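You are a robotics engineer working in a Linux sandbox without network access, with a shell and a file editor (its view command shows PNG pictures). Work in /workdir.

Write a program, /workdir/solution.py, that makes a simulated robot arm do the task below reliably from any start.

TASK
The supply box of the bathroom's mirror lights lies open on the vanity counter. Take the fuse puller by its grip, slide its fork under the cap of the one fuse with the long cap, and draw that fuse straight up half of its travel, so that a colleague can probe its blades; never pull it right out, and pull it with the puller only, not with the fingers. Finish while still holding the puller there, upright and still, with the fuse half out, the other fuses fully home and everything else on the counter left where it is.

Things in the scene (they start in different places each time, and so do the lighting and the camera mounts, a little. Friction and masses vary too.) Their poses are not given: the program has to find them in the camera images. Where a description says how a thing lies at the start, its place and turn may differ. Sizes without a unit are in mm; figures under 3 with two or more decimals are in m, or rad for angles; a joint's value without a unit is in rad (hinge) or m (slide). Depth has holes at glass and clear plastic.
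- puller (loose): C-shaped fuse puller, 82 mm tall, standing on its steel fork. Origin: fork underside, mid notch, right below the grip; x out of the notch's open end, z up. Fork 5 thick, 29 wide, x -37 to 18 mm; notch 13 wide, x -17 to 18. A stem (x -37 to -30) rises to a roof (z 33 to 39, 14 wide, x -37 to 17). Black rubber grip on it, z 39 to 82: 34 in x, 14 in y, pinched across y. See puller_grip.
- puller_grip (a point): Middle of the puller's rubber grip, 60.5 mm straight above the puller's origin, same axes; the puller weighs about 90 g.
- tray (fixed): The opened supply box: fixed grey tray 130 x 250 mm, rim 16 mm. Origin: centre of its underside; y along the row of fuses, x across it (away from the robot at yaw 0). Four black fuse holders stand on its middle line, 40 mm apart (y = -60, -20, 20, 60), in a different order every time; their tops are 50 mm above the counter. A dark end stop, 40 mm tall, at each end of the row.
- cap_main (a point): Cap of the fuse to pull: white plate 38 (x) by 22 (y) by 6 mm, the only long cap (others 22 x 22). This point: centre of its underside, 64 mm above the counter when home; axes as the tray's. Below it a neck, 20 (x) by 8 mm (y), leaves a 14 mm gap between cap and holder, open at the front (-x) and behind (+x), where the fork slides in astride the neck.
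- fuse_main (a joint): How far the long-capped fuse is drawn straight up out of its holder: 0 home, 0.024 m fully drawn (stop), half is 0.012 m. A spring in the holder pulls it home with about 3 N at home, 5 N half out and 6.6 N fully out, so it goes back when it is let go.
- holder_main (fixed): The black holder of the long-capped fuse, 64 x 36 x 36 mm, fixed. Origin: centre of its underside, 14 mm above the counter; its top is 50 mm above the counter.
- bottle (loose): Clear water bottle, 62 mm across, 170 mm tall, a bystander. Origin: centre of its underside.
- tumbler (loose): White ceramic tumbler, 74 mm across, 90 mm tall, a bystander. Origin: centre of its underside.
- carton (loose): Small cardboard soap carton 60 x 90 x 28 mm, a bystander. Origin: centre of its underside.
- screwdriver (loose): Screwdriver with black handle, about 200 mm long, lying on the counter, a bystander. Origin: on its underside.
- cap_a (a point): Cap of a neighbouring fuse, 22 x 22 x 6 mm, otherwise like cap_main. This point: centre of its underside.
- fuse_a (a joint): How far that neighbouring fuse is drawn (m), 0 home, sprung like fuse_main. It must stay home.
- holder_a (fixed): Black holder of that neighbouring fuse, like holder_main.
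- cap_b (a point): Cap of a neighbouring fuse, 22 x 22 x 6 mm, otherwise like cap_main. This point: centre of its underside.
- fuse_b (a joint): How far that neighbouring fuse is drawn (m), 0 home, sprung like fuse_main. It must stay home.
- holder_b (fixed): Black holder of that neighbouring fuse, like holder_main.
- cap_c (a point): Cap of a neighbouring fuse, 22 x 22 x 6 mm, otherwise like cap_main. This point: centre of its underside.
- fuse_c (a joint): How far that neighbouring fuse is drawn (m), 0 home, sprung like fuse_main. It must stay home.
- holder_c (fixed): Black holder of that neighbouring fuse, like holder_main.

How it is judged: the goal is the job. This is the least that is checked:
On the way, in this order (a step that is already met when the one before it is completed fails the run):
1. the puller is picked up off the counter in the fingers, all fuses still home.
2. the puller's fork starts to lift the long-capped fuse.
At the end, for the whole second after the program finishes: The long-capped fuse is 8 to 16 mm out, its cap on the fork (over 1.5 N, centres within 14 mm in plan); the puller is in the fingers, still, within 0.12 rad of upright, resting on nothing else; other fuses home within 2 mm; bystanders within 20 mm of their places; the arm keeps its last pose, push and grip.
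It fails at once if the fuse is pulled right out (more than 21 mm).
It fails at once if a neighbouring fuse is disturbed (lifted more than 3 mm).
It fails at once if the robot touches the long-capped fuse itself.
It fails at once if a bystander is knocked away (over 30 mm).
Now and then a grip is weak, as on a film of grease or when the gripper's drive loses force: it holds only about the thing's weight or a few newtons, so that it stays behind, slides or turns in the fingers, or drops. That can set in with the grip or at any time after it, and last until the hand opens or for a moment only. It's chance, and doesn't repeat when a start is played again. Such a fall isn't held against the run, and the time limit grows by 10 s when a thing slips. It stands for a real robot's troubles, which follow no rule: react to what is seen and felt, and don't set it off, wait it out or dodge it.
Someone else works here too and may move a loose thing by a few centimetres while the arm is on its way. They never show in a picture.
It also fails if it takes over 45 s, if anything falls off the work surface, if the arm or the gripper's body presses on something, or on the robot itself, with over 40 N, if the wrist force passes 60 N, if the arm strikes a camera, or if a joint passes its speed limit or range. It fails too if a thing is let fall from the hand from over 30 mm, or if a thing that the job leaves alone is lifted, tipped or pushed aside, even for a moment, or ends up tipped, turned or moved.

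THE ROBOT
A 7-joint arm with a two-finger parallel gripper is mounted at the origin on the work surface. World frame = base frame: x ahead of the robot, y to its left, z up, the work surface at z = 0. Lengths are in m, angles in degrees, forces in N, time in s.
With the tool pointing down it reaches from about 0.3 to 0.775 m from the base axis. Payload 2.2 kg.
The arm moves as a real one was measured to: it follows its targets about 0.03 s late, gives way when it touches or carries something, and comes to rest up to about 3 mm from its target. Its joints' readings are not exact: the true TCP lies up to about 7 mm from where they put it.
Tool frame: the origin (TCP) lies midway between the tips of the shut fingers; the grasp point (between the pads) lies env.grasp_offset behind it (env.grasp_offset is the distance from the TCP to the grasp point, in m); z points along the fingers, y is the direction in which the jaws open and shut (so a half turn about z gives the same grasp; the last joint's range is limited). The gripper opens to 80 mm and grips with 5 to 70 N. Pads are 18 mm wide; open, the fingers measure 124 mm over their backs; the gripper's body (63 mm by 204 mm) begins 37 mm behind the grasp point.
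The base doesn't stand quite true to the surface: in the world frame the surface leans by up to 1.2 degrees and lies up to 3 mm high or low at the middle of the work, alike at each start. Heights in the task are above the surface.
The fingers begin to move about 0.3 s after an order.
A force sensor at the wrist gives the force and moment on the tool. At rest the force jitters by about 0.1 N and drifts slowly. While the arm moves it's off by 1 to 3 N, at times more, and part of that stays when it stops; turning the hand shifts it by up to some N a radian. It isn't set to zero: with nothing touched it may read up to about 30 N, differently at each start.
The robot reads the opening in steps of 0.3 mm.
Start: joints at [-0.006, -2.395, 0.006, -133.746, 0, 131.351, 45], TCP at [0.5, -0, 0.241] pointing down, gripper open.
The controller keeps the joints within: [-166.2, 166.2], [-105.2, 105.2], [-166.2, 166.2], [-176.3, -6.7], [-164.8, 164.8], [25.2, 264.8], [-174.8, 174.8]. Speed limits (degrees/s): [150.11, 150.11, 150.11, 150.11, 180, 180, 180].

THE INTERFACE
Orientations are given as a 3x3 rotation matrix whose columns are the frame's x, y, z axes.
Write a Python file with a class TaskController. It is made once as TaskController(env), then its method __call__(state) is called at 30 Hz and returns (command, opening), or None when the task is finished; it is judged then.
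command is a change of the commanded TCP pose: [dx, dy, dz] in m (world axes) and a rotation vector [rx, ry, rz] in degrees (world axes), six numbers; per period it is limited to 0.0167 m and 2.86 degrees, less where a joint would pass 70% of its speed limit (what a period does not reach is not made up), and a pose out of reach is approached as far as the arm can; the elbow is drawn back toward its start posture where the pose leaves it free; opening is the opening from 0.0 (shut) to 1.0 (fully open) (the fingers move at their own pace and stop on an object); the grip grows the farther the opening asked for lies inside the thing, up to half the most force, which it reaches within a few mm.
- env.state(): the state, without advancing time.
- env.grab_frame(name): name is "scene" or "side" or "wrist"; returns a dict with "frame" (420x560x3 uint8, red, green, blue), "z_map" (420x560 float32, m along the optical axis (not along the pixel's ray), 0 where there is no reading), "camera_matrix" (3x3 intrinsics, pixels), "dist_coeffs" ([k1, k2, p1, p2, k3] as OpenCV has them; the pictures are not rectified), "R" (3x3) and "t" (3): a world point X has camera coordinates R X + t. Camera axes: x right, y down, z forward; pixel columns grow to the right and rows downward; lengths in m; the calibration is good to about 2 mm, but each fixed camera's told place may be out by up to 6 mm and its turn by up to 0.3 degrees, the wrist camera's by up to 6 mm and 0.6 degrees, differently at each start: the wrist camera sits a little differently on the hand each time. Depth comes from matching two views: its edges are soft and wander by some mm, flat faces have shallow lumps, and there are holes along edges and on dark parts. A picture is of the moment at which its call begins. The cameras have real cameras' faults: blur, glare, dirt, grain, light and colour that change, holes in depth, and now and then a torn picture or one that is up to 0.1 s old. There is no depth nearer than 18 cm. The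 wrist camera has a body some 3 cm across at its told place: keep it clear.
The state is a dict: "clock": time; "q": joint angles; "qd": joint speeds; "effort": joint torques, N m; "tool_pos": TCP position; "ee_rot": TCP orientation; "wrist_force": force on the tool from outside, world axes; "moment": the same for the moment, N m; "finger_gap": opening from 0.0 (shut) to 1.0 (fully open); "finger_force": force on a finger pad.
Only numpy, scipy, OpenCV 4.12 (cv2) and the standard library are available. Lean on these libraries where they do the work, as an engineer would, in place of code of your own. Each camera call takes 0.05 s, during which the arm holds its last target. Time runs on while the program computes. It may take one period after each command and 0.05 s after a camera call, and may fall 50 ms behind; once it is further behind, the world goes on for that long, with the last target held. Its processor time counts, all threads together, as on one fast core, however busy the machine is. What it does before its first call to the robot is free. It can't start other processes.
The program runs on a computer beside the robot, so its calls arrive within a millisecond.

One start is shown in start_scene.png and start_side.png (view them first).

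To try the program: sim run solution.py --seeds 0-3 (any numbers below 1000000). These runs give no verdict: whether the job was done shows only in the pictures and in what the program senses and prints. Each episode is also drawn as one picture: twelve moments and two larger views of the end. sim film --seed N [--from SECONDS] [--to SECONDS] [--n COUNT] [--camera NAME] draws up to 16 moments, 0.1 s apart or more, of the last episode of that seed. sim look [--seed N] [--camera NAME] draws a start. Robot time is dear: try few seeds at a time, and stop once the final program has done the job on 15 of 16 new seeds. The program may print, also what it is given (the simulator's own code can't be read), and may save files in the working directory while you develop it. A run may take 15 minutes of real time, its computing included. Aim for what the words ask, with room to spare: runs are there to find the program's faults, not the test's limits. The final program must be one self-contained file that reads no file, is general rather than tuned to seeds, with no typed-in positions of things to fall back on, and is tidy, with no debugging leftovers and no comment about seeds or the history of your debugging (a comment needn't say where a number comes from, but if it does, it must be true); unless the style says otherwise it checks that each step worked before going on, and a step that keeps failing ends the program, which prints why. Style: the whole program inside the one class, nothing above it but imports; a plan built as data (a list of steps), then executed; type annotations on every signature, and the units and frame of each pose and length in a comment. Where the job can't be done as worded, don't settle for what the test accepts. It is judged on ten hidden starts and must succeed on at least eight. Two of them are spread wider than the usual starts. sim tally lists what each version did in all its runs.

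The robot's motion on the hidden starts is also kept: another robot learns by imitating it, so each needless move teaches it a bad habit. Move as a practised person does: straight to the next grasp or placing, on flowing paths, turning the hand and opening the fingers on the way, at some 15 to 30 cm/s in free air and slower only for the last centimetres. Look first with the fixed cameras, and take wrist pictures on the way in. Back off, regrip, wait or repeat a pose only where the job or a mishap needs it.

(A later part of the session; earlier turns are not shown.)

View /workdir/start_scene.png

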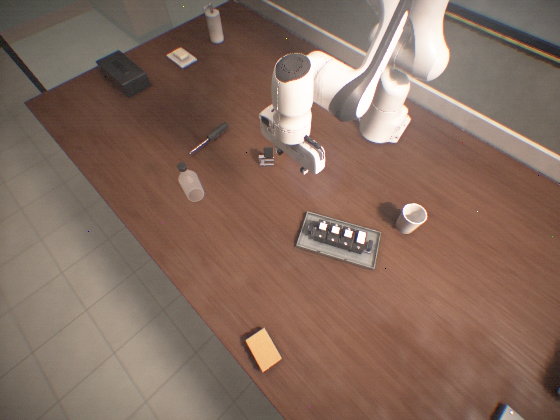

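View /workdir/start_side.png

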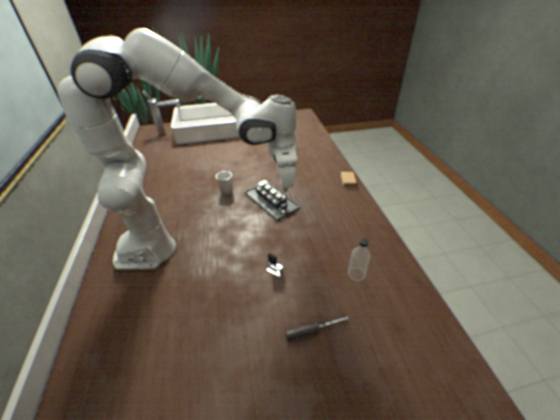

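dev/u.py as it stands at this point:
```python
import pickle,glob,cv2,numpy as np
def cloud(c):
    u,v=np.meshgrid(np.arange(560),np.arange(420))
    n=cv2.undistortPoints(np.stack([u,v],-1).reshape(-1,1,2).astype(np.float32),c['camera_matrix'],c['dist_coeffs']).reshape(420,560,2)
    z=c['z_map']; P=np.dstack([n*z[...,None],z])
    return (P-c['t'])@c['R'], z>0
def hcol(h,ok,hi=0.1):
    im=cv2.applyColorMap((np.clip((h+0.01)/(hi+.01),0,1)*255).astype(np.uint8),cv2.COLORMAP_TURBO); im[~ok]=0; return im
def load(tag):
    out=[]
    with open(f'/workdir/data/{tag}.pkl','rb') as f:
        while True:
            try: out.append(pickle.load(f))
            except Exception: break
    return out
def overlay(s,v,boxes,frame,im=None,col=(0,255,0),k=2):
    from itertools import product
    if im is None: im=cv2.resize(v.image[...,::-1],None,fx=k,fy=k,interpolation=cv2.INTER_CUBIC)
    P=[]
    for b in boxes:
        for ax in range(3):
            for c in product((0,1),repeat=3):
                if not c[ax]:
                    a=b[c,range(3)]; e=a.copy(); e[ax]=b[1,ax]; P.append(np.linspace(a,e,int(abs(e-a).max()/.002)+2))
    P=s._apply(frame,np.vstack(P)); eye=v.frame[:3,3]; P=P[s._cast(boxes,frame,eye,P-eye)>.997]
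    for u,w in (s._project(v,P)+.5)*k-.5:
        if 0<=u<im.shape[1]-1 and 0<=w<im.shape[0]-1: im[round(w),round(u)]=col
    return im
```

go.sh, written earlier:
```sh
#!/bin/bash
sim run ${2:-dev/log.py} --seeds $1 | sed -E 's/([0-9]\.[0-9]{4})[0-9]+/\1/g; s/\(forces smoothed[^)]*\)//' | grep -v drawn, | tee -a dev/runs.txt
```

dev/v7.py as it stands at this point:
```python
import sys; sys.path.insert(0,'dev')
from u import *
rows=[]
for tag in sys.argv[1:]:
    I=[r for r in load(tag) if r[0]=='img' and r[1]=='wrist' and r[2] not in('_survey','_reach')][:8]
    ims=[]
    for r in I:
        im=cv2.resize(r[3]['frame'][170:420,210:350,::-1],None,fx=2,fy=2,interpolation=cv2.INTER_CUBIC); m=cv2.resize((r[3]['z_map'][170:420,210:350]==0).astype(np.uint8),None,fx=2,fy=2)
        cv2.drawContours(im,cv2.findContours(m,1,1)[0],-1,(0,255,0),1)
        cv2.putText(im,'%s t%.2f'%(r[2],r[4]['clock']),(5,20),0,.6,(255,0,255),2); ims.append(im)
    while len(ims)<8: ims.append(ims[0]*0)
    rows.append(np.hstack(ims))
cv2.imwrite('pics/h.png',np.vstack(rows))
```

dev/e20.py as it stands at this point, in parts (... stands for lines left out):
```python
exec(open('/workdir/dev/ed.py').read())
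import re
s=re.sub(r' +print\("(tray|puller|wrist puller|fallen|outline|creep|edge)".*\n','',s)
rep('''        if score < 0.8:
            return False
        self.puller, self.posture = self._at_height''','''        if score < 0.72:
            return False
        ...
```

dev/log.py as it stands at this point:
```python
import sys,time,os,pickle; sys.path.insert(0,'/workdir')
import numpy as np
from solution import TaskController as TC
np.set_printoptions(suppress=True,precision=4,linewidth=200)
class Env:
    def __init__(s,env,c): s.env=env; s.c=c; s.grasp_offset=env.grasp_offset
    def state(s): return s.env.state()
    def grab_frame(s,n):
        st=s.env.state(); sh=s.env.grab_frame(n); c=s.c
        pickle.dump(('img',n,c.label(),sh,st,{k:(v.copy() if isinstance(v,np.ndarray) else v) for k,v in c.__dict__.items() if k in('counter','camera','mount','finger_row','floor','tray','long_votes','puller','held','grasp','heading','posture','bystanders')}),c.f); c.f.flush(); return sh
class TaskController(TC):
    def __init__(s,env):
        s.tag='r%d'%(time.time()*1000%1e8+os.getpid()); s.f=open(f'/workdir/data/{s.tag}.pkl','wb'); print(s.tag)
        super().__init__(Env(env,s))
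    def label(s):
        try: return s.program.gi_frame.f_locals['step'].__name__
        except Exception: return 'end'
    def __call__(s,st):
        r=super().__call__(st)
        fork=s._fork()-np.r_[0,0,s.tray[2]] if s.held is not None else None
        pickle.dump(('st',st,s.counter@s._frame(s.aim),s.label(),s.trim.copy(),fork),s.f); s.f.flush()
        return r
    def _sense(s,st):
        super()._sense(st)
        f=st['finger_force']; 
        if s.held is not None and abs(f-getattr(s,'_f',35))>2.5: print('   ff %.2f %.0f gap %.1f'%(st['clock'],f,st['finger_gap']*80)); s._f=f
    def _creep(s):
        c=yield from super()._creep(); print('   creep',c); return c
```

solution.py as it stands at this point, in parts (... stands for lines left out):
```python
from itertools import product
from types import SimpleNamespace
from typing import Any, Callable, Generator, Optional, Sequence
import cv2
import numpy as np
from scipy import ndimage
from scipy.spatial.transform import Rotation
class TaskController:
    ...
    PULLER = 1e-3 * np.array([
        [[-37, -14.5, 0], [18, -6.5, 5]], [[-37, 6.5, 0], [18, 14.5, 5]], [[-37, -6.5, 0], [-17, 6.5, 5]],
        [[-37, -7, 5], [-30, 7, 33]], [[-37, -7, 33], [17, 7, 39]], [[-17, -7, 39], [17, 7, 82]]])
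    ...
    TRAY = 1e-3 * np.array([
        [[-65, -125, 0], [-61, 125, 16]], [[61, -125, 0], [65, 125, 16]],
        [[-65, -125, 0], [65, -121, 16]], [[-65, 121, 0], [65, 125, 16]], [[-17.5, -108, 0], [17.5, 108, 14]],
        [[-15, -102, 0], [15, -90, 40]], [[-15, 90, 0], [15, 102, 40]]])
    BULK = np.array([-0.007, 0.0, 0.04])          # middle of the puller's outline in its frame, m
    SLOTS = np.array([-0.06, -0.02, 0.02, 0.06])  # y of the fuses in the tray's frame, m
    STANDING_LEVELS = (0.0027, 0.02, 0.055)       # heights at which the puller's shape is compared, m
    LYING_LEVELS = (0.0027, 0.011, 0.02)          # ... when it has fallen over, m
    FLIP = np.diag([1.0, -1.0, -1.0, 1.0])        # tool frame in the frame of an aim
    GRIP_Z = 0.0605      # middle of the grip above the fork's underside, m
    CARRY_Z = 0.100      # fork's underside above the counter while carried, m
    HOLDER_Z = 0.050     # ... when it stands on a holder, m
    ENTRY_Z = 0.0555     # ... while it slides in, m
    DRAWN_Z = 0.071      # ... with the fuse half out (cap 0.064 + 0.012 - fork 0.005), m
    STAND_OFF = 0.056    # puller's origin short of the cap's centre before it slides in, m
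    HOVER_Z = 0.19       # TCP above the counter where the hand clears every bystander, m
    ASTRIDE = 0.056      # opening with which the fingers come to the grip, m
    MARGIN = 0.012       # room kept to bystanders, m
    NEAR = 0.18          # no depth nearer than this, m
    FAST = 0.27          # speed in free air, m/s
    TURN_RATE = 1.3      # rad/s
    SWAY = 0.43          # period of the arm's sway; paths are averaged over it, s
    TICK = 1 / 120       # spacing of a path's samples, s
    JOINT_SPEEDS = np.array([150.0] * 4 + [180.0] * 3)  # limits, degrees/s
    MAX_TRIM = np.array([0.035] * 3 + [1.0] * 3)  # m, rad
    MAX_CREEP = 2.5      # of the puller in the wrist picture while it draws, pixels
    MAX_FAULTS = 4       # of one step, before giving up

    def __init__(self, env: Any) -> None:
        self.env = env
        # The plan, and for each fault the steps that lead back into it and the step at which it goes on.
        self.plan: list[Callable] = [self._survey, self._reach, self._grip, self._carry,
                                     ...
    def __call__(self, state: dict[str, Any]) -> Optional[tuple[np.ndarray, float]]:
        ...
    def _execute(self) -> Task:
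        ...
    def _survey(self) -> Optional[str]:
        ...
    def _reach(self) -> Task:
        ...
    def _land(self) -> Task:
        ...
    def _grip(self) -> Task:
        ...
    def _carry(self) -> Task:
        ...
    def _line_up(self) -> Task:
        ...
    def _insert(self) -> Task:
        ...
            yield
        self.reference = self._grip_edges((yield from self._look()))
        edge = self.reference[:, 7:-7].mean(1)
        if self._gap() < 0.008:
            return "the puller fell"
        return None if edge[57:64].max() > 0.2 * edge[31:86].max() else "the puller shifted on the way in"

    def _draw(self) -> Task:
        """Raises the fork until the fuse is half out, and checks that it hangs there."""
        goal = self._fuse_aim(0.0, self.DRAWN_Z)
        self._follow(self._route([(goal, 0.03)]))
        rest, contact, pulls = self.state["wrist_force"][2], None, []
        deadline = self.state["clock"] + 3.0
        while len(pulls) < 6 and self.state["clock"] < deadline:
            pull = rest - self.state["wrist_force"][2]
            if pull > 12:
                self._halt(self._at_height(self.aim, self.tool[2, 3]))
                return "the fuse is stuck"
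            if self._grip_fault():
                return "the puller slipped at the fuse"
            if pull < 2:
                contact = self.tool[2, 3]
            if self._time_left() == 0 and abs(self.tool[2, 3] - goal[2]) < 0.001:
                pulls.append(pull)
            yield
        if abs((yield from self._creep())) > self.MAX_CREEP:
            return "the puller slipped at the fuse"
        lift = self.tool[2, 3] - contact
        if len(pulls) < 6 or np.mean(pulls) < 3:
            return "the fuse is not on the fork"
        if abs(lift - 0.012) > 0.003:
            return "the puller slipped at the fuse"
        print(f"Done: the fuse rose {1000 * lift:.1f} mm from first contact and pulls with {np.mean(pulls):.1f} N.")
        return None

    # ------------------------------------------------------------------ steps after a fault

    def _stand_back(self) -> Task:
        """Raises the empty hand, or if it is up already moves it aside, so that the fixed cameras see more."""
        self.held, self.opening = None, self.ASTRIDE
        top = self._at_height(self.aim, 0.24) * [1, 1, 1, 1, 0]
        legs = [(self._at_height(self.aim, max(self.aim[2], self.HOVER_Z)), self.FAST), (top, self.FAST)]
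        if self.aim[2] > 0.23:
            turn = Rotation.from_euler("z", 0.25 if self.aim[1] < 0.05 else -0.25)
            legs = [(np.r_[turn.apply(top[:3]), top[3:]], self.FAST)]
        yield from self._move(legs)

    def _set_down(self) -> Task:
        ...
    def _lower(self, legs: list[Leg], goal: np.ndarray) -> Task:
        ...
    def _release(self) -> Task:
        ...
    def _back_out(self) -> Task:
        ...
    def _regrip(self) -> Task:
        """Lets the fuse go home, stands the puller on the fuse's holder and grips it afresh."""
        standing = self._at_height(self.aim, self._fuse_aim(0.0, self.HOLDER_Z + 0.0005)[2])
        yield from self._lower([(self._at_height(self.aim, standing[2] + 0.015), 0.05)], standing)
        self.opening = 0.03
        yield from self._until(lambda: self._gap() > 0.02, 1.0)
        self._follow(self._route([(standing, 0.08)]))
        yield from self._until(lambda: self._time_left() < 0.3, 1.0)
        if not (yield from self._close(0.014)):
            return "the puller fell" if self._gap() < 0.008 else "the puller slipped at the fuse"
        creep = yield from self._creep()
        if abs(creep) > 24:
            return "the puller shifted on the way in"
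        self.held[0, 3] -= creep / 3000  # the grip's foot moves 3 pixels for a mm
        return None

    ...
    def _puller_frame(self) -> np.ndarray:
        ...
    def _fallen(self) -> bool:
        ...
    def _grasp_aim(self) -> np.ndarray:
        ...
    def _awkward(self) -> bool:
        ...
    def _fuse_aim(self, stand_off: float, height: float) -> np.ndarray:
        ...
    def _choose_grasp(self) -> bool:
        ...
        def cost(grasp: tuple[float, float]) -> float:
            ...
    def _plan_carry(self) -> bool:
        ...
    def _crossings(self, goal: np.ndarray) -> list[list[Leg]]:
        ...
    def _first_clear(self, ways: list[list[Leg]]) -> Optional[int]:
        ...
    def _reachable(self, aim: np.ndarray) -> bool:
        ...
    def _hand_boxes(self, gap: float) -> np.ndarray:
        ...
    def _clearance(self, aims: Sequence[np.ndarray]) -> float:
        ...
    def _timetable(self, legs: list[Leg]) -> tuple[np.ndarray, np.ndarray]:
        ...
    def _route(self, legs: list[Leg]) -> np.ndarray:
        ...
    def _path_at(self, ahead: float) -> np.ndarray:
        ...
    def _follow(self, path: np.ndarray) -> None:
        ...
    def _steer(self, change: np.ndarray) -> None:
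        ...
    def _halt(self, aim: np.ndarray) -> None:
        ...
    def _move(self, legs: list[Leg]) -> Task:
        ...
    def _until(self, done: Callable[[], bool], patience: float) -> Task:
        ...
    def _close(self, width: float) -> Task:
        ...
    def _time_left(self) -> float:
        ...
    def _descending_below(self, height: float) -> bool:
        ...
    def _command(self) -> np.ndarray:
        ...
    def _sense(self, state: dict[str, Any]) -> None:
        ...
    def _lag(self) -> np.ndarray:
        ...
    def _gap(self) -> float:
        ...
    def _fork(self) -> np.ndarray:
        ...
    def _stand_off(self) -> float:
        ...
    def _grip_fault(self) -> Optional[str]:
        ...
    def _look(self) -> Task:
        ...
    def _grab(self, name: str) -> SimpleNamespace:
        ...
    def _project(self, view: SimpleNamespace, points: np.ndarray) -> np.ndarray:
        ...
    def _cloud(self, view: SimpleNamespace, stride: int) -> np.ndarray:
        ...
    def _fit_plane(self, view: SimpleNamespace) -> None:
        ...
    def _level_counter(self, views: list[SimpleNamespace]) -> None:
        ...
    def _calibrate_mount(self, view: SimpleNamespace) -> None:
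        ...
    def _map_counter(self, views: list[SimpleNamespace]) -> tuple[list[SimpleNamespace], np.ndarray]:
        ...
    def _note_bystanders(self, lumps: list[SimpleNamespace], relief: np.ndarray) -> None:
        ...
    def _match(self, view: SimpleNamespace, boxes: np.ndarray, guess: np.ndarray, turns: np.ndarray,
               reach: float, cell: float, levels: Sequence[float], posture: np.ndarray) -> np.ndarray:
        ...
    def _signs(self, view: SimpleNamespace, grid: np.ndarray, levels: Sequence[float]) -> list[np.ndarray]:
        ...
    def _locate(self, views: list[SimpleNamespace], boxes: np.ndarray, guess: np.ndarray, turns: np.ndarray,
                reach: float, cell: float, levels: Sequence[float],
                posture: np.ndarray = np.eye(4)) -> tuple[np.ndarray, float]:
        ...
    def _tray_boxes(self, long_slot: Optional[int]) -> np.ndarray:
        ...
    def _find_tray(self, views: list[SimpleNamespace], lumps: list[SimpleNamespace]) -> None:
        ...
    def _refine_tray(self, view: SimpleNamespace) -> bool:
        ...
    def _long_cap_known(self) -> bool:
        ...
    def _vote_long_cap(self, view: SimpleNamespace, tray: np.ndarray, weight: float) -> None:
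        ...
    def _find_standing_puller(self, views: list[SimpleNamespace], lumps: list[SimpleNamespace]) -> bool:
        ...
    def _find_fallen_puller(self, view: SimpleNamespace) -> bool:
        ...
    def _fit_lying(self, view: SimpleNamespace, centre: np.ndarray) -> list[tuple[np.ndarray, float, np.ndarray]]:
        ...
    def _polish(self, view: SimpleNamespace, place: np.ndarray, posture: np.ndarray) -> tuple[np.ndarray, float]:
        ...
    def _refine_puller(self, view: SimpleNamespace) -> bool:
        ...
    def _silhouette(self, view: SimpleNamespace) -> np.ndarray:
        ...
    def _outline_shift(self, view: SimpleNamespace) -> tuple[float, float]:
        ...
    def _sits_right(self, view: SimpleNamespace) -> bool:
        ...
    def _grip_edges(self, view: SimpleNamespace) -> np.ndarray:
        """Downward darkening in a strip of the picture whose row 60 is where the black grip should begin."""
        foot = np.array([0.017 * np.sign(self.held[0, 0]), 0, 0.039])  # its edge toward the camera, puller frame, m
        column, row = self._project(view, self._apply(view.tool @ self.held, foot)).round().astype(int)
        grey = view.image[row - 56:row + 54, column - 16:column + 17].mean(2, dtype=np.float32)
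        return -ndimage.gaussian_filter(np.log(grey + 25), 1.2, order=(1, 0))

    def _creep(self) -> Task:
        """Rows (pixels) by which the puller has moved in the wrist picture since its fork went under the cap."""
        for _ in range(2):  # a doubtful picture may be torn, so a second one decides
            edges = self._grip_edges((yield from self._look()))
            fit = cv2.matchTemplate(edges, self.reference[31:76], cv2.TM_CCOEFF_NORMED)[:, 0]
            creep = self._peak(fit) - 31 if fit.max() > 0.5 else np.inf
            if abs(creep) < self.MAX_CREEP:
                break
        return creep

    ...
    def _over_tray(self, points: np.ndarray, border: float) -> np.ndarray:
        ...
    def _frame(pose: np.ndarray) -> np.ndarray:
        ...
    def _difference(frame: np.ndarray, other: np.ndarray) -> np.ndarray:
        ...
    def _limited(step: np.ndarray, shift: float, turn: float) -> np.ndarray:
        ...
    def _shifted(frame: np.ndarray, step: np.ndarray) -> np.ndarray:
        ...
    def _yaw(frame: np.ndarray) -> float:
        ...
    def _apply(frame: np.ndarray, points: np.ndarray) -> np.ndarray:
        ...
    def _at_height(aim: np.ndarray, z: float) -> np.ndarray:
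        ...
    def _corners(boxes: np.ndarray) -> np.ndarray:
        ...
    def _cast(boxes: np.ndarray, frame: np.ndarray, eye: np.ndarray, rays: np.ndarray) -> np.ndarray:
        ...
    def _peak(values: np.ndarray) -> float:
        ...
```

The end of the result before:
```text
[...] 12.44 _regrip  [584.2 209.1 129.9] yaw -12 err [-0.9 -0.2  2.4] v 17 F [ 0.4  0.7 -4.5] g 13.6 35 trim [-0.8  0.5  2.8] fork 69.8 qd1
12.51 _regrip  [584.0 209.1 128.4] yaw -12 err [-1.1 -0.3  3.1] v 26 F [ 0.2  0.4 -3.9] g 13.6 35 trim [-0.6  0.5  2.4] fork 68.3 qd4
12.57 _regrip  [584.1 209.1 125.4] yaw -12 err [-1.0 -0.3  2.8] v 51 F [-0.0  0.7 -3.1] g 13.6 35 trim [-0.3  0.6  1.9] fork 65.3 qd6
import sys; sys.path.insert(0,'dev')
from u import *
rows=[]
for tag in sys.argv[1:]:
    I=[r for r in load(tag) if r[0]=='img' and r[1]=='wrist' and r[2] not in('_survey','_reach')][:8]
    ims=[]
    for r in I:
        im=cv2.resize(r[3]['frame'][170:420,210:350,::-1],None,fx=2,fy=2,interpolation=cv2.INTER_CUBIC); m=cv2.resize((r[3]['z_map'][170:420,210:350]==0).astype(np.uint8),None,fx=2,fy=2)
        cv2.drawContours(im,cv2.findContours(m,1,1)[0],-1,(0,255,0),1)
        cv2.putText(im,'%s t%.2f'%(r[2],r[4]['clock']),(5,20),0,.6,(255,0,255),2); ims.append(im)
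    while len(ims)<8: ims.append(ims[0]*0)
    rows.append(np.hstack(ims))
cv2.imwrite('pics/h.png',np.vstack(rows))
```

```bash
cd /workdir && cat > dev/v8.py <<'EOF'
import sys; sys.path.insert(0,'dev')
from u import *
I=[r for r in load(sys.argv[1]) if r[0]=='img' and r[1]=='wrist' and r[2] not in('_survey','_reach')]
ims=[]
for r in I:
    im=cv2.resize(r[3]['frame'][170:420,230:330,::-1],None,fx=2.4,fy=2.4,interpolation=cv2.INTER_CUBIC)
    im=(255*(im/255.)**.7).astype(np.uint8)
    for y in range(0,600,48): im[y,:25]=(0,255,255); im[y,-25:]=(0,255,255)
    cv2.putText(im,'%s t%.2f'%(r[2],r[4]['clock']),(5,20),0,.6,(255,0,255),2); ims.append(im)
while len(ims)%8: ims.append(ims[0]*0)
cv2.imwrite('pics/h.png',np.vstack([np.hstack(ims[i:i+8]) for i in range(0,len(ims),8)]))
EOF
python3 dev/v8.py r27570031
```

View /workdir/pics/h.png

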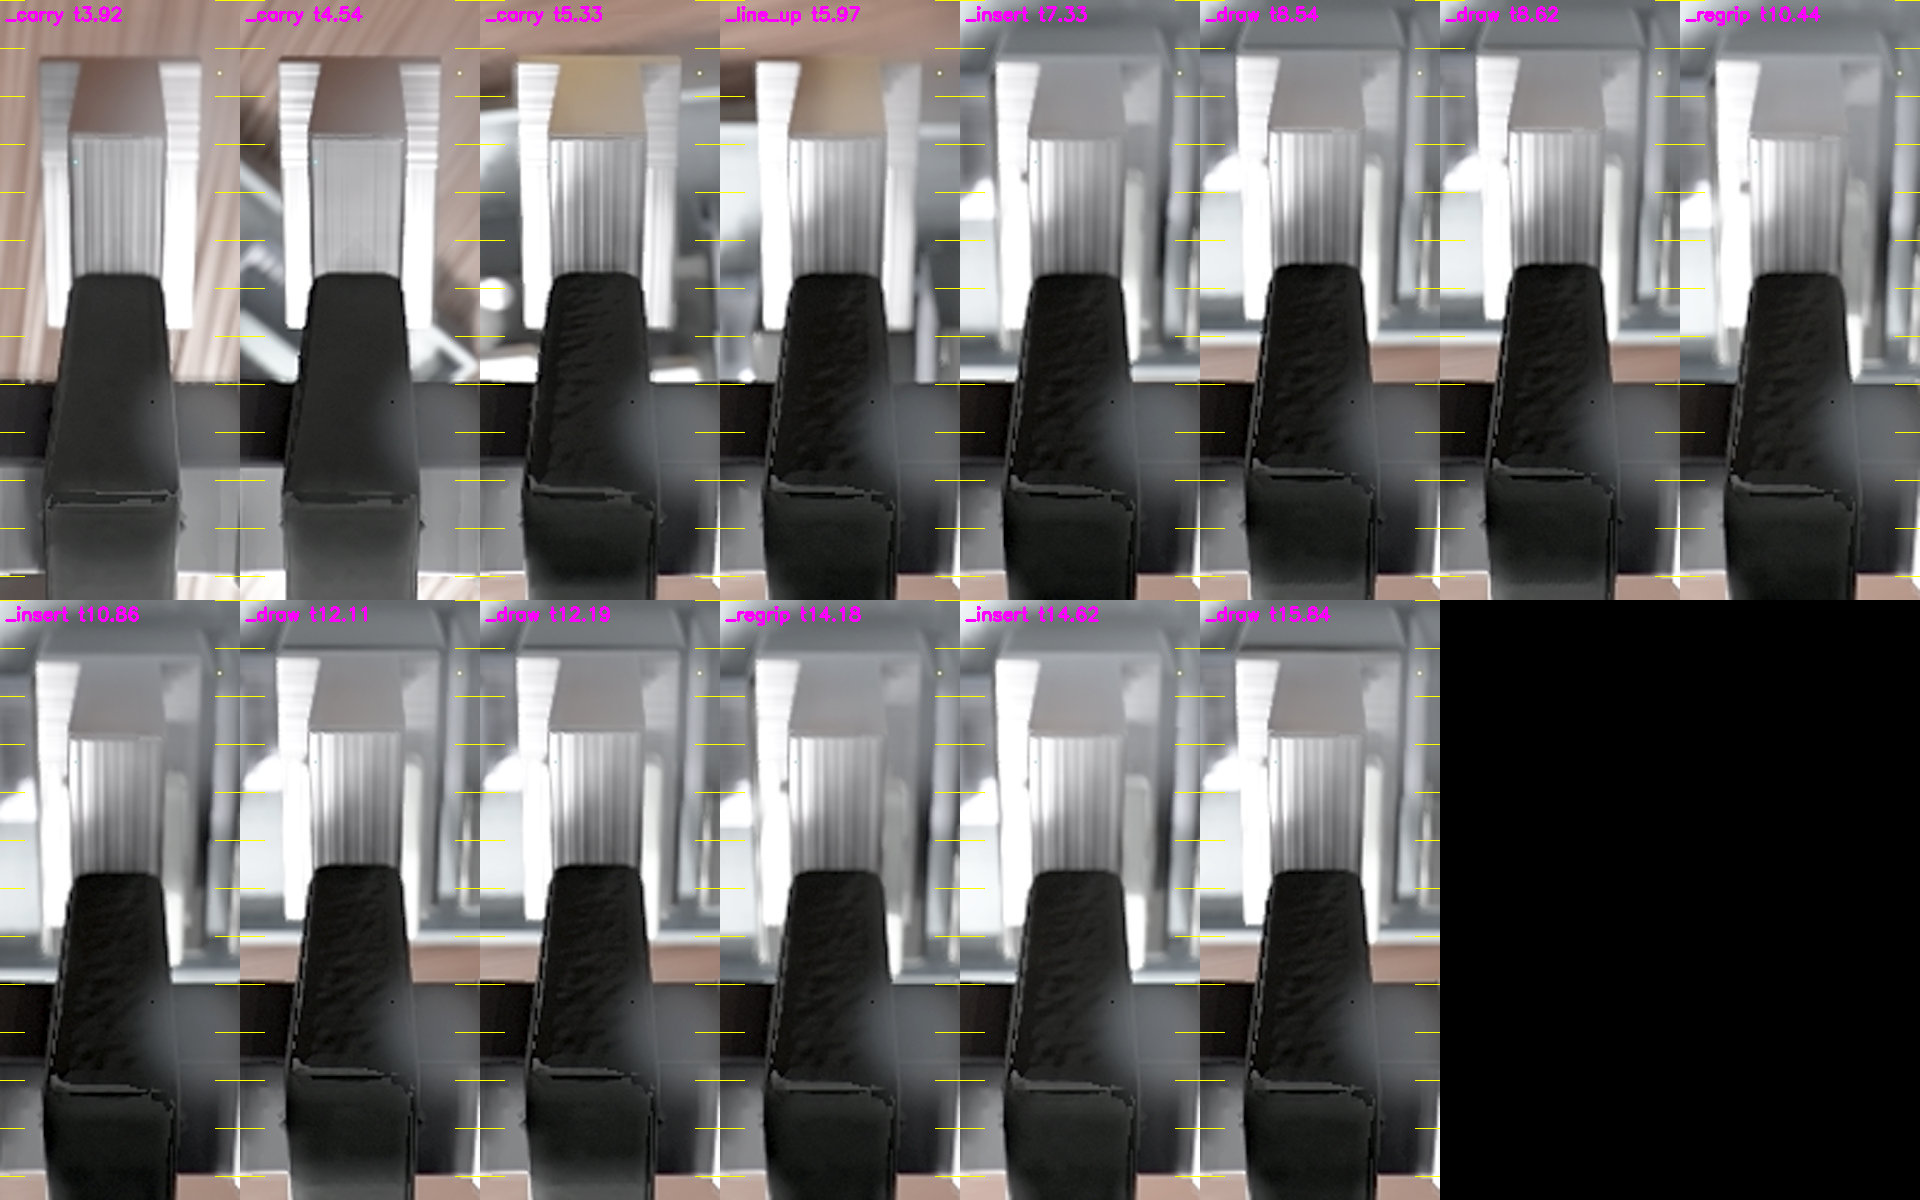

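```bash
cd /workdir && grep -E "^ +creep" dev/runs.txt | awk '{printf "%s(%s) ",$2,$3}' | tail -c 1500; echo; cat dev/t7.py; cat > dev/t9.py <<'EOF'
import sys; sys.path.insert(0,'dev'); sys.path.insert(0,'.')
from u import *
for tag in sys.argv[1:]:
    r=[r for r in load(tag) if r[0]=='img' and r[2]=='_draw'][0]; c=r[5]; K=r[3]['camera_matrix']
    def row(p):
        q=(np.linalg.inv(c['camera'])@c['held']@np.r_[p,1])[:3]; return K[1,1]*q[1]/q[2]+K[1,2]
    f=np.array([0.017*np.sign(c['held'][0,0]),0,0.039])
    print(row(f),row(f-[0,0,.001])-row(f),row(f-[0,0,.005])-row(f),row(f+[.001,0,0])-row(f))
EOF
python3 dev/t9.py r27570031 r27569784
```

```text
-0.3485(0.9351) -7.7577(0.8962) -7.5894(0.8928) -11.0994(0.9006) -3.8832(0.9266) -0.0444(0.9722) -16.0167(0.9620) -15.9883(0.9697) -0.1983(0.9564) -0.1478(0.9850) -0.4149(0.9582) -0.0668(0.9832) -0.0750(0.9824) -8.3034(0.9058) -8.3669(0.9050) -9.5649(0.9071) -9.5099(0.9069) 0.0679(0.9994) -0.0681(0.9977) 0.1051(0.9745) 0.1155(0.9776) -25.7509(0.8454) -25.6766(0.8415) -25.5229(0.8546) -25.6396(0.8530) -25.3309(0.8508) -25.4890(0.8467) -25.3783(0.8502) -25.5926(0.8464) -25.5252(0.8493) -25.6239(0.8501) -6.4411(0.9657) -6.4250(0.9653) -6.9277(0.9616) -6.9894(0.9631) 0.0470(0.9966) -0.2382(0.9944) -0.1963(0.9463) -0.2020(0.9614) 0.4285(0.8940) -0.0847(0.9766) 0.0049(0.9617) -0.1829(0.9900) -0.0150(0.9347) 0.1124(0.9471) -0.5482(0.8799) -0.1304(0.9847) -0.1668(0.9934) -0.2580(0.9881) 0.0058(0.9893) -0.1321(0.9905) -0.1368(0.9948) -0.1070(0.9926) 2.7564(0.9697) 2.6941(0.9660) -0.1225(0.9875) 0.0271(0.9879) 0.0741(0.9896) -3.9770() -0.3929() -3.3118() -0.9600() -0.1618() -0.0258() 
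import sys; sys.path.insert(0,'dev')
from off import *
for tag in sys.argv[1:]:
  I=[r for r in load(tag) if r[0]=='img']; print(tag)
  for k,r in enumerate(I):
    if r[5]['camera'] is None or r[1]!='wrist': continue
    d={'wrist':r[3],'state':r[4]}
    s=TC(Env(d)); s.__dict__.update(r[5]); s._sense(r[4]); v=s._grab('wrist'); print('  %.1f'%r[4]['clock'],r[2],end=' ')
    if r[2]=='_reach': s._refine_puller(v)
    elif r[2]=='_line_up': s._refine_tray(v)
    elif r[2]=='_survey':
        d['scene'],d['side']=I[k-2][3],I[k-1][3]; V=[s._grab('scene'),s._grab('side')]; s._find_standing_puller(V,s._map_counter(V)[0]) or s._find_fallen_puller(v)
    else: print()
276.32816761759165 -1.4430405835345255 -6.997662586995716 2.516096299164303
273.9602588651254 -1.4362418351662427 -6.962682441055335 2.5474869859259
```

```bash
cd /workdir && cat > dev/e21.py <<'EOF'
exec(open('/workdir/dev/ed.py').read())
cut('    def _draw(self)','    # ------------------------------------------------------------------ steps after a fault','''    def _draw(self) -> Task:
        """Raises the fork until the fuse is half out, and checks that it hangs there."""
        rest, contact = self.state["wrist_force"][2], self.tool[2, 3]  # N; z of the TCP when the pull set in, m
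        creep, slide = 0.0, 0.0  # of the puller in the fingers: pixels, m
        for _ in range(2):  # the second time only to make up for a short slide
            goal = self._fuse_aim(0.0, self.DRAWN_Z + slide)
            self._follow(self._route([(goal, 0.03)]))
            pulls, deadline = [], self.state["clock"] + 3.0
            while len(pulls) < 6 and self.state["clock"] < deadline:
                pull = rest - self.state["wrist_force"][2]
                if pull > 12:
                    self._halt(self._at_height(self.aim, self.tool[2, 3]))
                    return "the fuse is stuck"
                if self._grip_fault():
                    return "the puller slipped at the fuse"
                if pull < 2:
                    contact = self.tool[2, 3]
                if self._time_left() == 0 and abs(self.tool[2, 3] - goal[2]) < 0.001:
                    pulls.append(pull)
                yield
            before, creep = creep, (yield from self._creep(creep))
            hangs, firm = len(pulls) == 6 and np.mean(pulls) > 3, abs(creep - before) < self.MAX_CREEP
            if firm and not hangs:
                return "the fuse is not on the fork"
            lift = self.tool[2, 3] - contact - slide
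            if firm and abs(lift - 0.012) < 0.003:
                print(f"Done: the fuse rose {1000 * lift:.1f} mm and pulls with {np.mean(pulls):.1f} N.")
                return None
            if firm or not hangs or not -9 < creep < 4:
                break
            slide = max(-creep, 0) / 1420  # the grip's foot moves 1.42 pixels for a mm of slide
            print(f"{self.state['clock']:.1f} s, draw: the puller slid {1000 * slide:.1f} mm in the fingers")
        return "the puller slipped at the fuse"

''')
rep("MAX_CREEP = 2.5 ","MAX_CREEP = 1.5 ")
rep('''        creep = yield from self._creep()
        if abs(creep) > 24:''','''        creep = yield from self._creep(0.0)
        if abs(creep) > 24:''')
rep("creep / 3000  # the grip's foot moves 3 pixels for a mm","creep / 2500  # the grip's foot moves 2.5 pixels for a mm along the fork")
rep('''    def _creep(self) -> Task:
        """Rows (pixels) by which the puller has moved in the wrist picture since its fork went under the cap."""
        for _ in range(2):  # a doubtful picture may be torn, so a second one decides
''','''    def _creep(self, expected: float) -> Task:
        """Rows (pixels) by which the puller has moved in the wrist picture since its fork went under the cap."""
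        for _ in range(2):  # a picture that does not show the expected rows may be torn, so a second one decides
''')
rep("if abs(creep) < self.MAX_CREEP:","if abs(creep - expected) < self.MAX_CREEP:")
save()
EOF
python3 dev/e21.py; sed -i 's/def _creep(s):/def _creep(s,e):/; s/super()._creep()/super()._creep(e)/' dev/log.py; awk 'length>120{print FNR": "length}' solution.py; dev/go.sh 100-101
```

```text
seed 100: ran (9.85 s, 0.23 s of it while the program computed)
  peaks : {'wrist_N': 6.35, 'joint_speed': 0.46}
  printed:
    r27727700
       creep -0.2456
    Done: the fuse rose 11.9 mm and pulls with 5.5 N.
seed 101: ran (10.07 s, 0.22 s of it while the program computed)
  peaks : {'wrist_N': 6.51, 'joint_speed': 0.28}
  printed:
    r27727759
       creep -0.0854
    Done: the fuse rose 12.1 mm and pulls with 5.2 N.
2 run
```

```bash
cd /workdir && dev/go.sh 200-205 solution.py
```

```text
seed 200: ran (10.26 s, 0.33 s of it while the program computed)
  peaks : {'wrist_N': 6.61, 'joint_speed': 0.44}
  printed:
    Done: the fuse rose 12.6 mm and pulls with 5.5 N.
seed 201: ran (9.81 s, 0.29 s of it while the program computed)
  peaks : {'wrist_N': 6.44, 'joint_speed': 0.62}
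  printed:
    Done: the fuse rose 12.9 mm and pulls with 5.6 N.
seed 202: ran (9.55 s, 0.27 s of it while the program computed)
  peaks : {'wrist_N': 6.15, 'joint_speed': 0.46}
  printed:
    Done: the fuse rose 12.1 mm and pulls with 5.3 N.
seed 203: ran (9.72 s, 0.26 s of it while the program computed)
  peaks : {'wrist_N': 6.12, 'joint_speed': 0.41}; upsets: ['puller was moved 23 mm at 1.1 s']
  printed:
    Done: the fuse rose 11.9 mm and pulls with 5.2 N.
seed 204: ran (9.97 s, 0.21 s of it while the program computed)
  peaks : {'wrist_N': 6.66, 'joint_speed': 0.64}
  printed:
    Done: the fuse rose 12.8 mm and pulls with 5.5 N.
seed 205: ran (15.28 s, 0.22 s of it while the program computed)
  peaks : {'wrist_N': 6.51, 'joint_speed': 0.4}; upsets: ['puller was moved 21 mm at 1.5 s']
  printed:
    5.2 s, carry: the puller slipped
    Done: the fuse rose 12.6 mm and pulls with 6.0 N.
6 run
```

```bash
cd /workdir && dev/go.sh 206-210 solution.py; ls -t pics/film_*_205.png | head -1 | xargs -I{} cp {} pics/a.png
```

View /workdir/pics/a.png

```text
seed 206: ran (10.55 s, 0.27 s of it while the program computed)
  peaks : {'wrist_N': 6.52, 'joint_speed': 0.21}; upsets: ['puller was moved 22 mm at 1.7 s']
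  printed:
    Done: the fuse rose 12.1 mm and pulls with 5.3 N.
seed 207: ran (9.83 s, 0.25 s of it while the program computed)
  peaks : {'wrist_N': 6.34, 'joint_speed': 0.19}; upsets: ['puller was moved 16 mm at 0.9 s']
  printed:
    Done: the fuse rose 12.1 mm and pulls with 5.5 N.
seed 208: ran (10.6 s, 0.27 s of it while the program computed)
  peaks : {'wrist_N': 6.2, 'joint_speed': 0.21}
  printed:
    Done: the fuse rose 12.1 mm and pulls with 5.4 N.
seed 209: ran (10.19 s, 0.28 s of it while the program computed)
  peaks : {'wrist_N': 6.45, 'joint_speed': 0.19}
  printed:
    Done: the fuse rose 11.9 mm and pulls with 5.1 N.
seed 210: ran (10.39 s, 0.23 s of it while the program computed)
  peaks : {'wrist_N': 6.17, 'joint_speed': 0.33}; upsets: ['puller was moved 23 mm at 1.5 s']
  printed:
    Done: the fuse rose 12.1 mm and pulls with 5.1 N.
5 run
```

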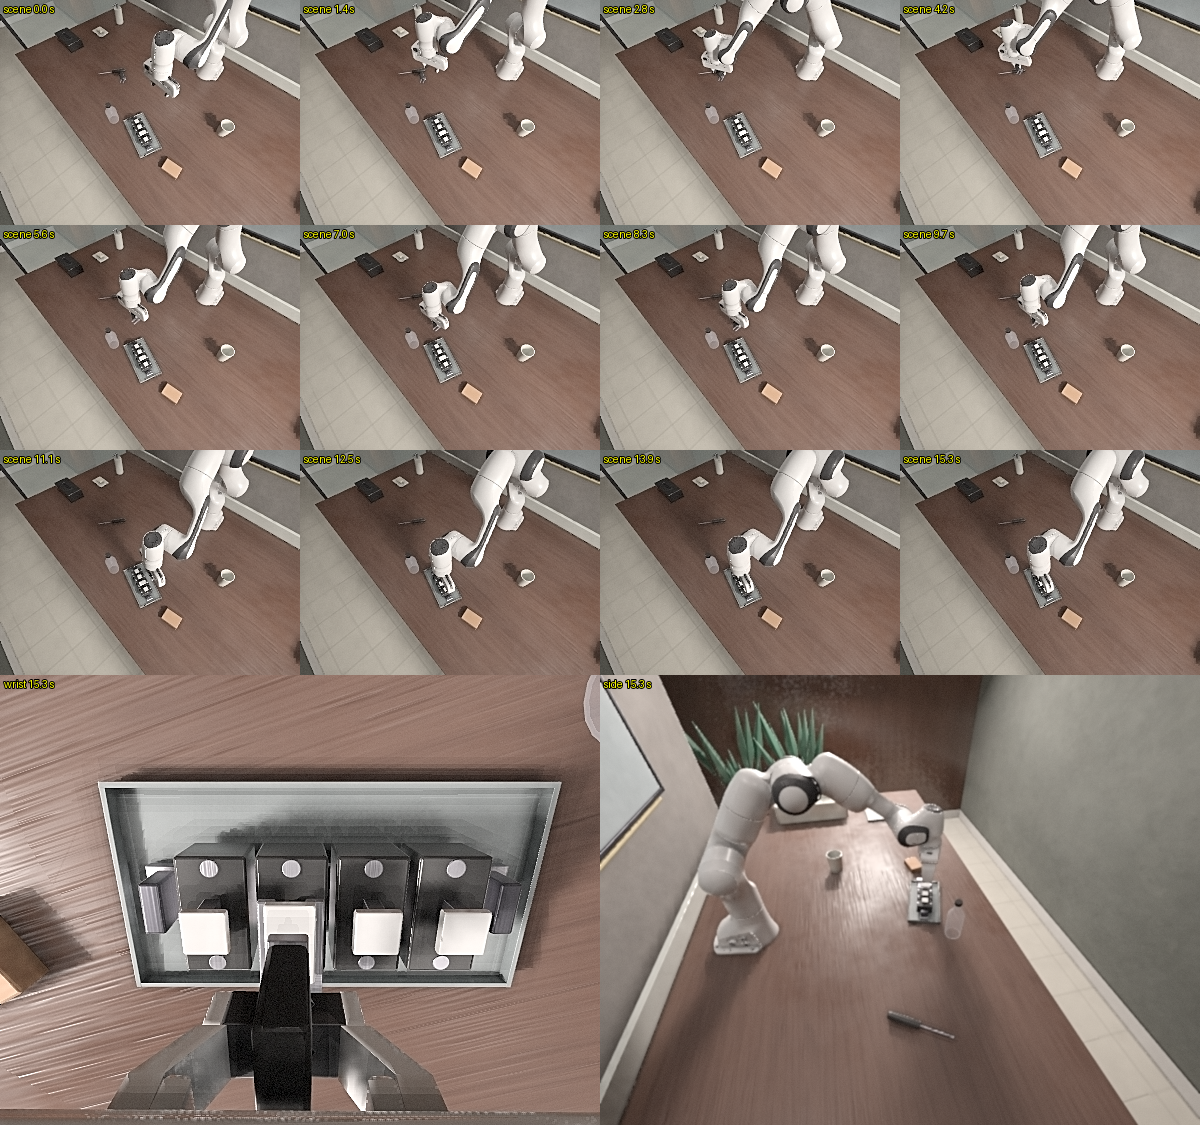

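```bash
cd /workdir && dev/go.sh 211-215 solution.py; sim film --seed 205 --from 3.6 --to 6.6 --n 16 --camera wrist | sed 's/picture: //' | xargs -I{} cp {} pics/a.png
```

View /workdir/pics/a.png

```text
seed 211: ran (9.79 s, 0.42 s of it while the program computed)
  peaks : {'wrist_N': 6.69, 'joint_speed': 0.53}; upsets: ['puller was moved 22 mm at 1.9 s']
  printed:
    Done: the fuse rose 12.1 mm and pulls with 5.7 N.
seed 212: ran (10.01 s, 0.49 s of it while the program computed)
  peaks : {'wrist_N': 6.05, 'joint_speed': 0.46}
  printed:
    Done: the fuse rose 11.3 mm and pulls with 5.6 N.
seed 213: ran (10.35 s, 0.22 s of it while the program computed)
  peaks : {'wrist_N': 6.7, 'joint_speed': 0.36}
  printed:
    Done: the fuse rose 12.9 mm and pulls with 5.1 N.
seed 214: ran (9.79 s, 0.51 s of it while the program computed)
  peaks : {'wrist_N': 6.51, 'joint_speed': 0.3}; upsets: ['puller was moved 24 mm at 1.1 s']
  printed:
    Done: the fuse rose 12.9 mm and pulls with 5.5 N.
seed 215: ran (8.69 s, 0.42 s of it while the program computed)
  peaks : {'wrist_N': 6.5, 'joint_speed': 0.24}; upsets: ['puller was moved 25 mm at 0.9 s']
  printed:
    Done: the fuse rose 11.4 mm and pulls with 5.0 N.
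5 run
```

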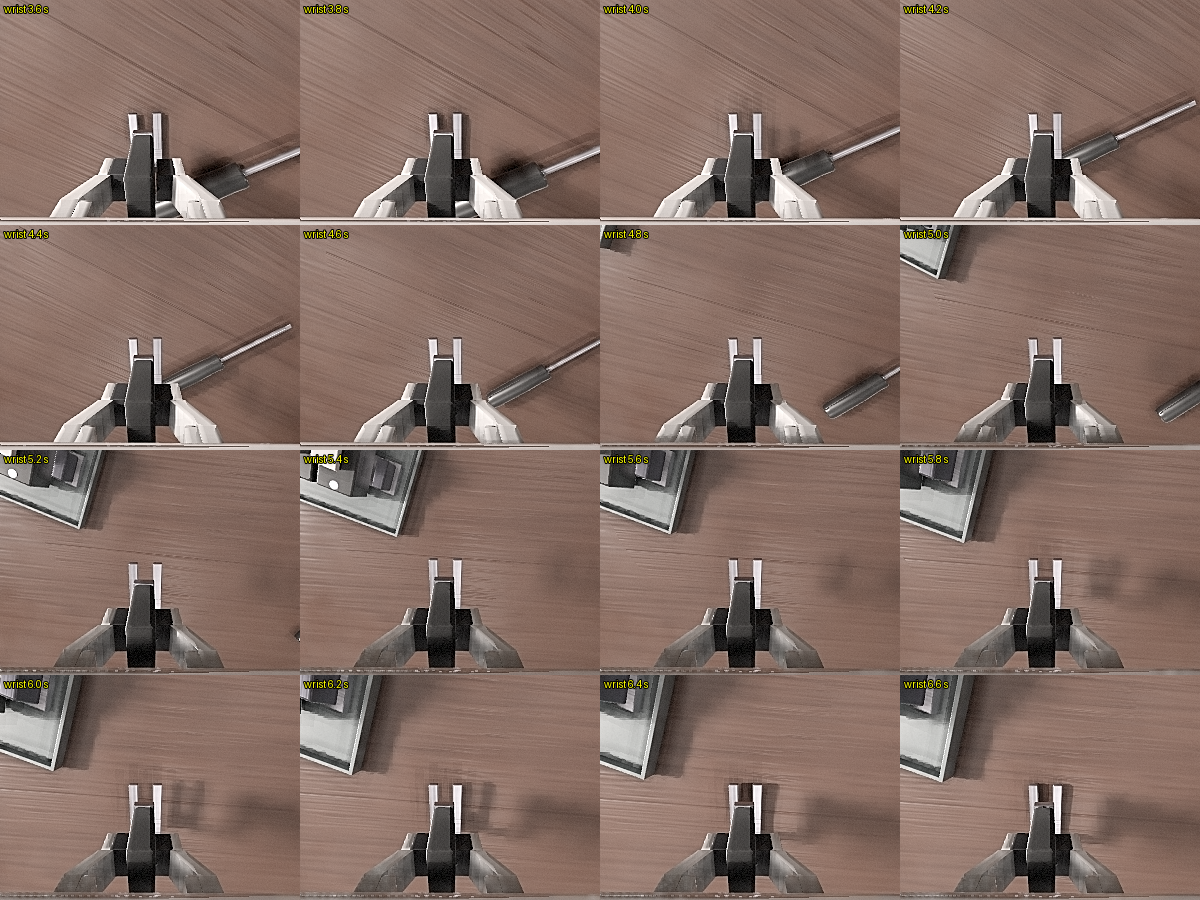

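```bash
cd /workdir && python3 - <<'EOF'
import cv2,glob,os,numpy as np
ims=[]
for s in range(200,216):
    f=max(glob.glob(f'pics/film_*_{s}.png'),key=os.path.getmtime); im=cv2.imread(f)[675:,:600]
    im=cv2.resize(im,(480,360)); cv2.putText(im,str(s),(380,30),0,1,(0,255,255),2); ims.append(im)
cv2.imwrite('pics/a.png',np.vstack([np.hstack(ims[i:i+4]) for i in range(0,16,4)]))
EOF
cat > dev/t10.py <<'EOF'
# toy model of the draw: ideal arm, spring, a slide of given size once the cap loads the fork
import sys; sys.path.insert(0,'.')
import numpy as np
from solution import TaskController as TC
for name,limit in (('none',0),('2.5 mm',.0025),('5 mm',.005),('endless',1)):
    class T(TC):
        slid=0.0
        def _fuse_aim(s,d,h): return np.r_[.5,0,h,0,0]
        def _creep(s,e):
            yield
            return -1420*s.slid
    c=T(None); c._halt(np.r_[.5,0,.0555,0,0]); c.tool[2,3]=.0555
    c.state=dict(clock=0.,wrist_force=np.zeros(3),finger_gap=.17,finger_force=35); g=c._draw(); out=0
    try:
        while True:
            next(g); c.progress+=1/30; c.aim=c._path_at(0); z=c.tool[2,3]=c.aim[2]
            c.slid=np.clip(z-.059,0,limit); out=max(z-.059-c.slid,0)
            c.state=dict(c.state,clock=c.state['clock']+1/30,wrist_force=np.r_[0,0,-(3+167*out)*(out>0)])
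    except StopIteration as e: print(name,'->',e.value,'fuse %.1f mm'%(out*1e3))
EOF
python3 dev/t10.py; sim tally | tail -4; rm -rf __pycache__; head -9 solution.py; grep -n -i -E "seed|debug|open\(" solution.py
```

View /workdir/pics/a.png

```text
Done: the fuse rose 12.4 mm and pulls with 5.0 N.
none -> None fuse 12.0 mm
1.2 s, draw: the puller slid 2.5 mm in the fingers
Done: the fuse rose 9.9 mm and pulls with 5.0 N.
2.5 mm -> None fuse 12.0 mm
1.2 s, draw: the puller slid 5.0 mm in the fingers
5 mm -> the puller slipped at the fuse fuse 12.0 mm
endless -> the puller slipped at the fuse fuse 0.0 mm
version 8, solution.py: 4 runs, on seeds 100-103; peak wrist force 6 N, highest fall 4 mm, largest shift of a thing to be left alone 0 mm
version 9, dev/log.py: 2 runs, on seeds 100-101; peak wrist force 6 N, highest fall 1 mm, largest shift of a thing to be left alone 0 mm
version 10, dev/log.py: 2 runs, on seeds 100-101; peak wrist force 6 N, highest fall 0 mm, largest shift of a thing to be left alone 0 mm
version 11, solution.py as it stands: 16 runs, on seeds 200-215; peak wrist force 7 N, highest fall 0 mm, largest shift of a thing to be left alone 0 mm
from itertools import product
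from types import SimpleNamespace
from typing import Any, Callable, Generator, Optional, Sequence

import cv2
import numpy as np
from scipy import ndimage
from scipy.spatial.transform import Rotation
```

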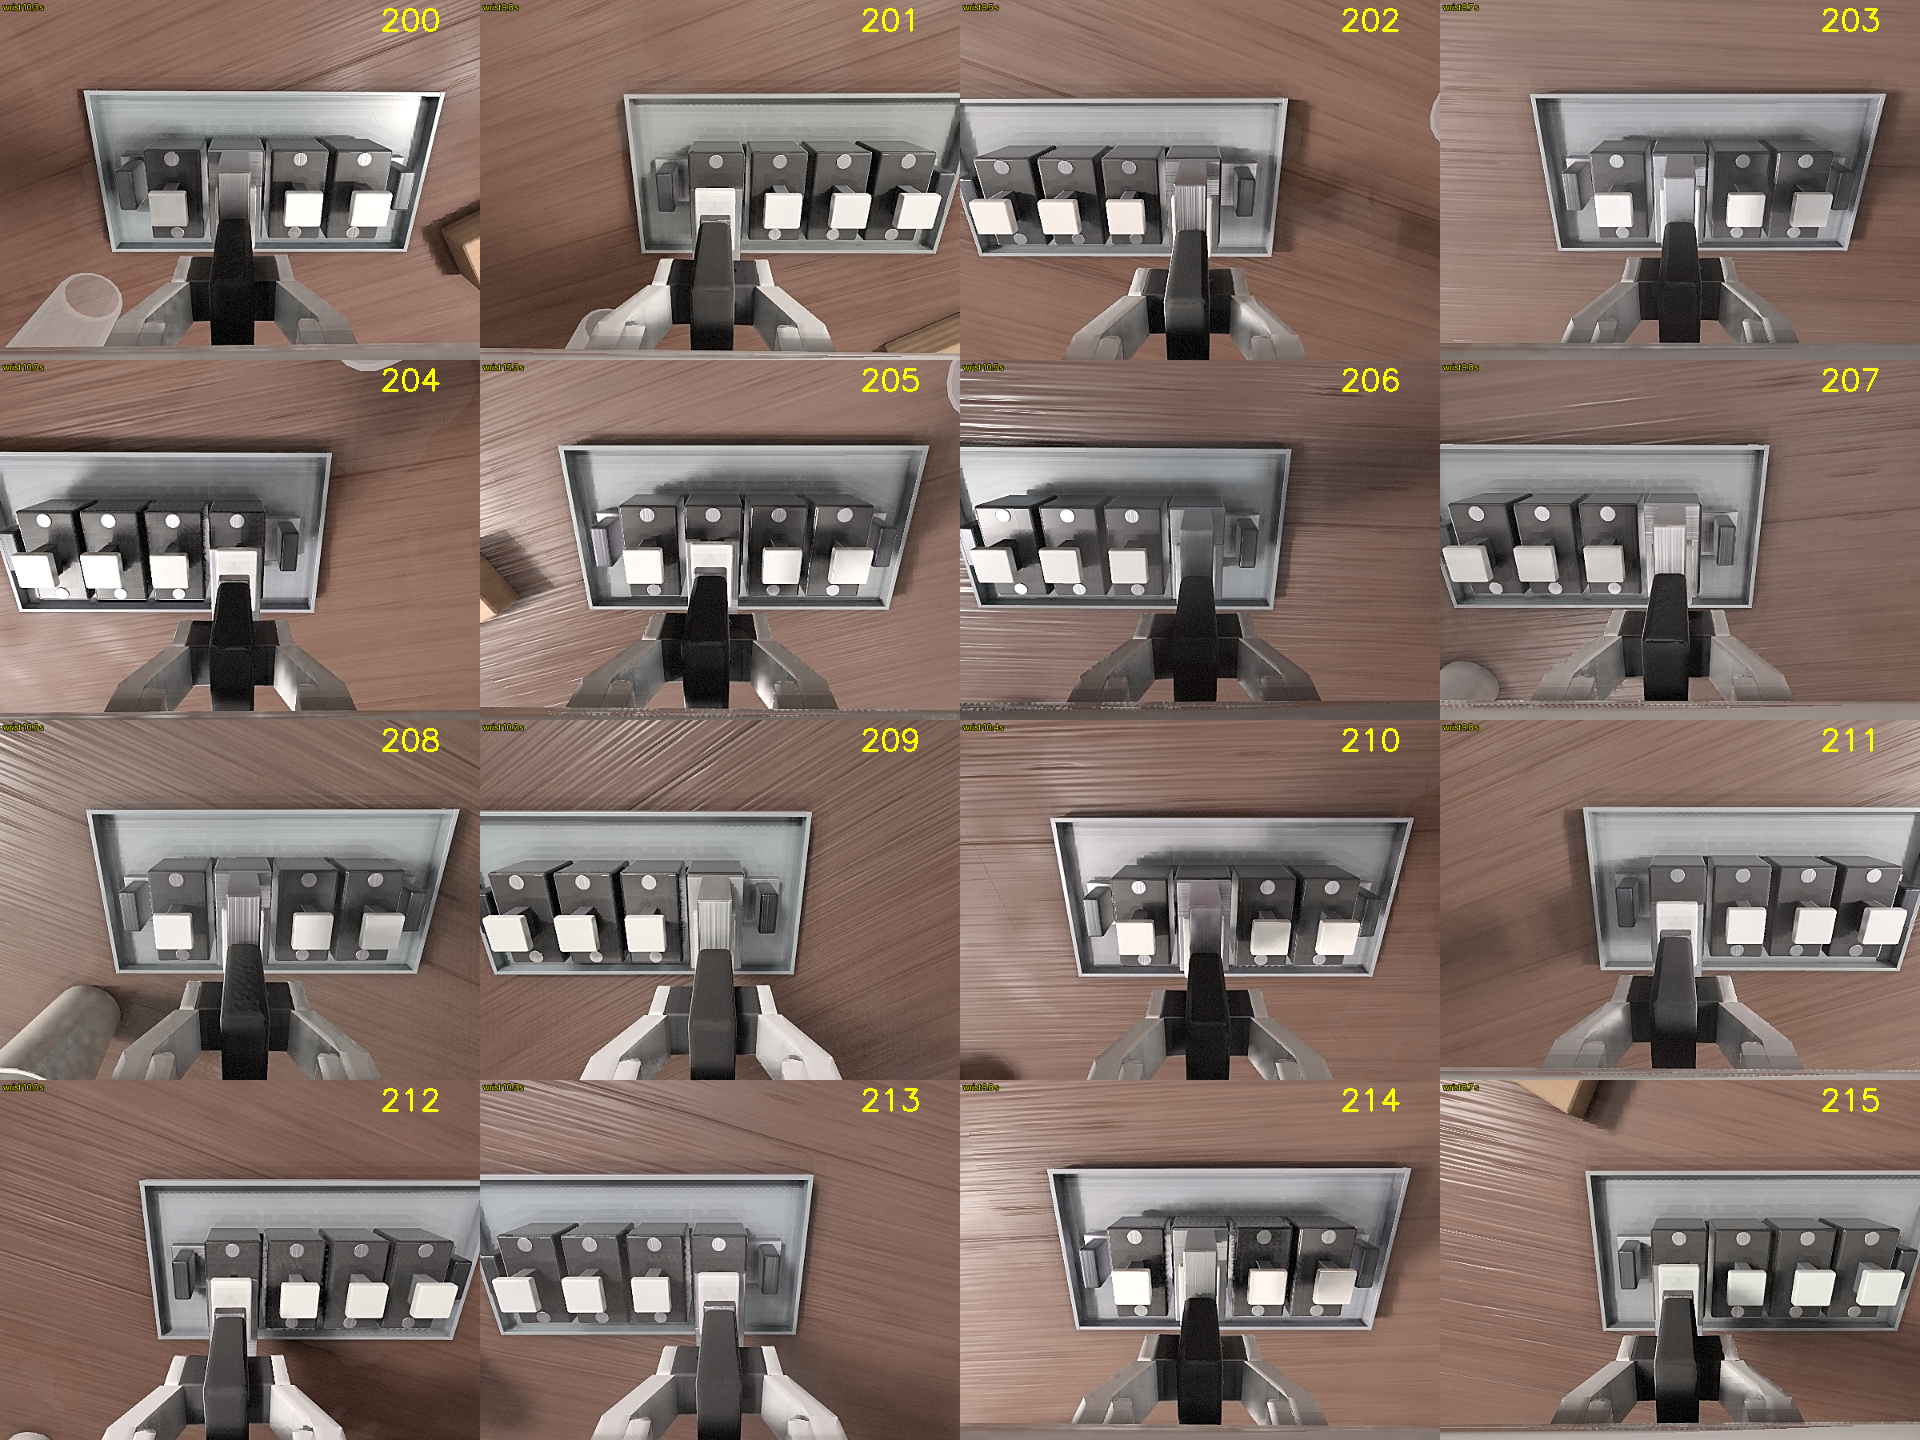

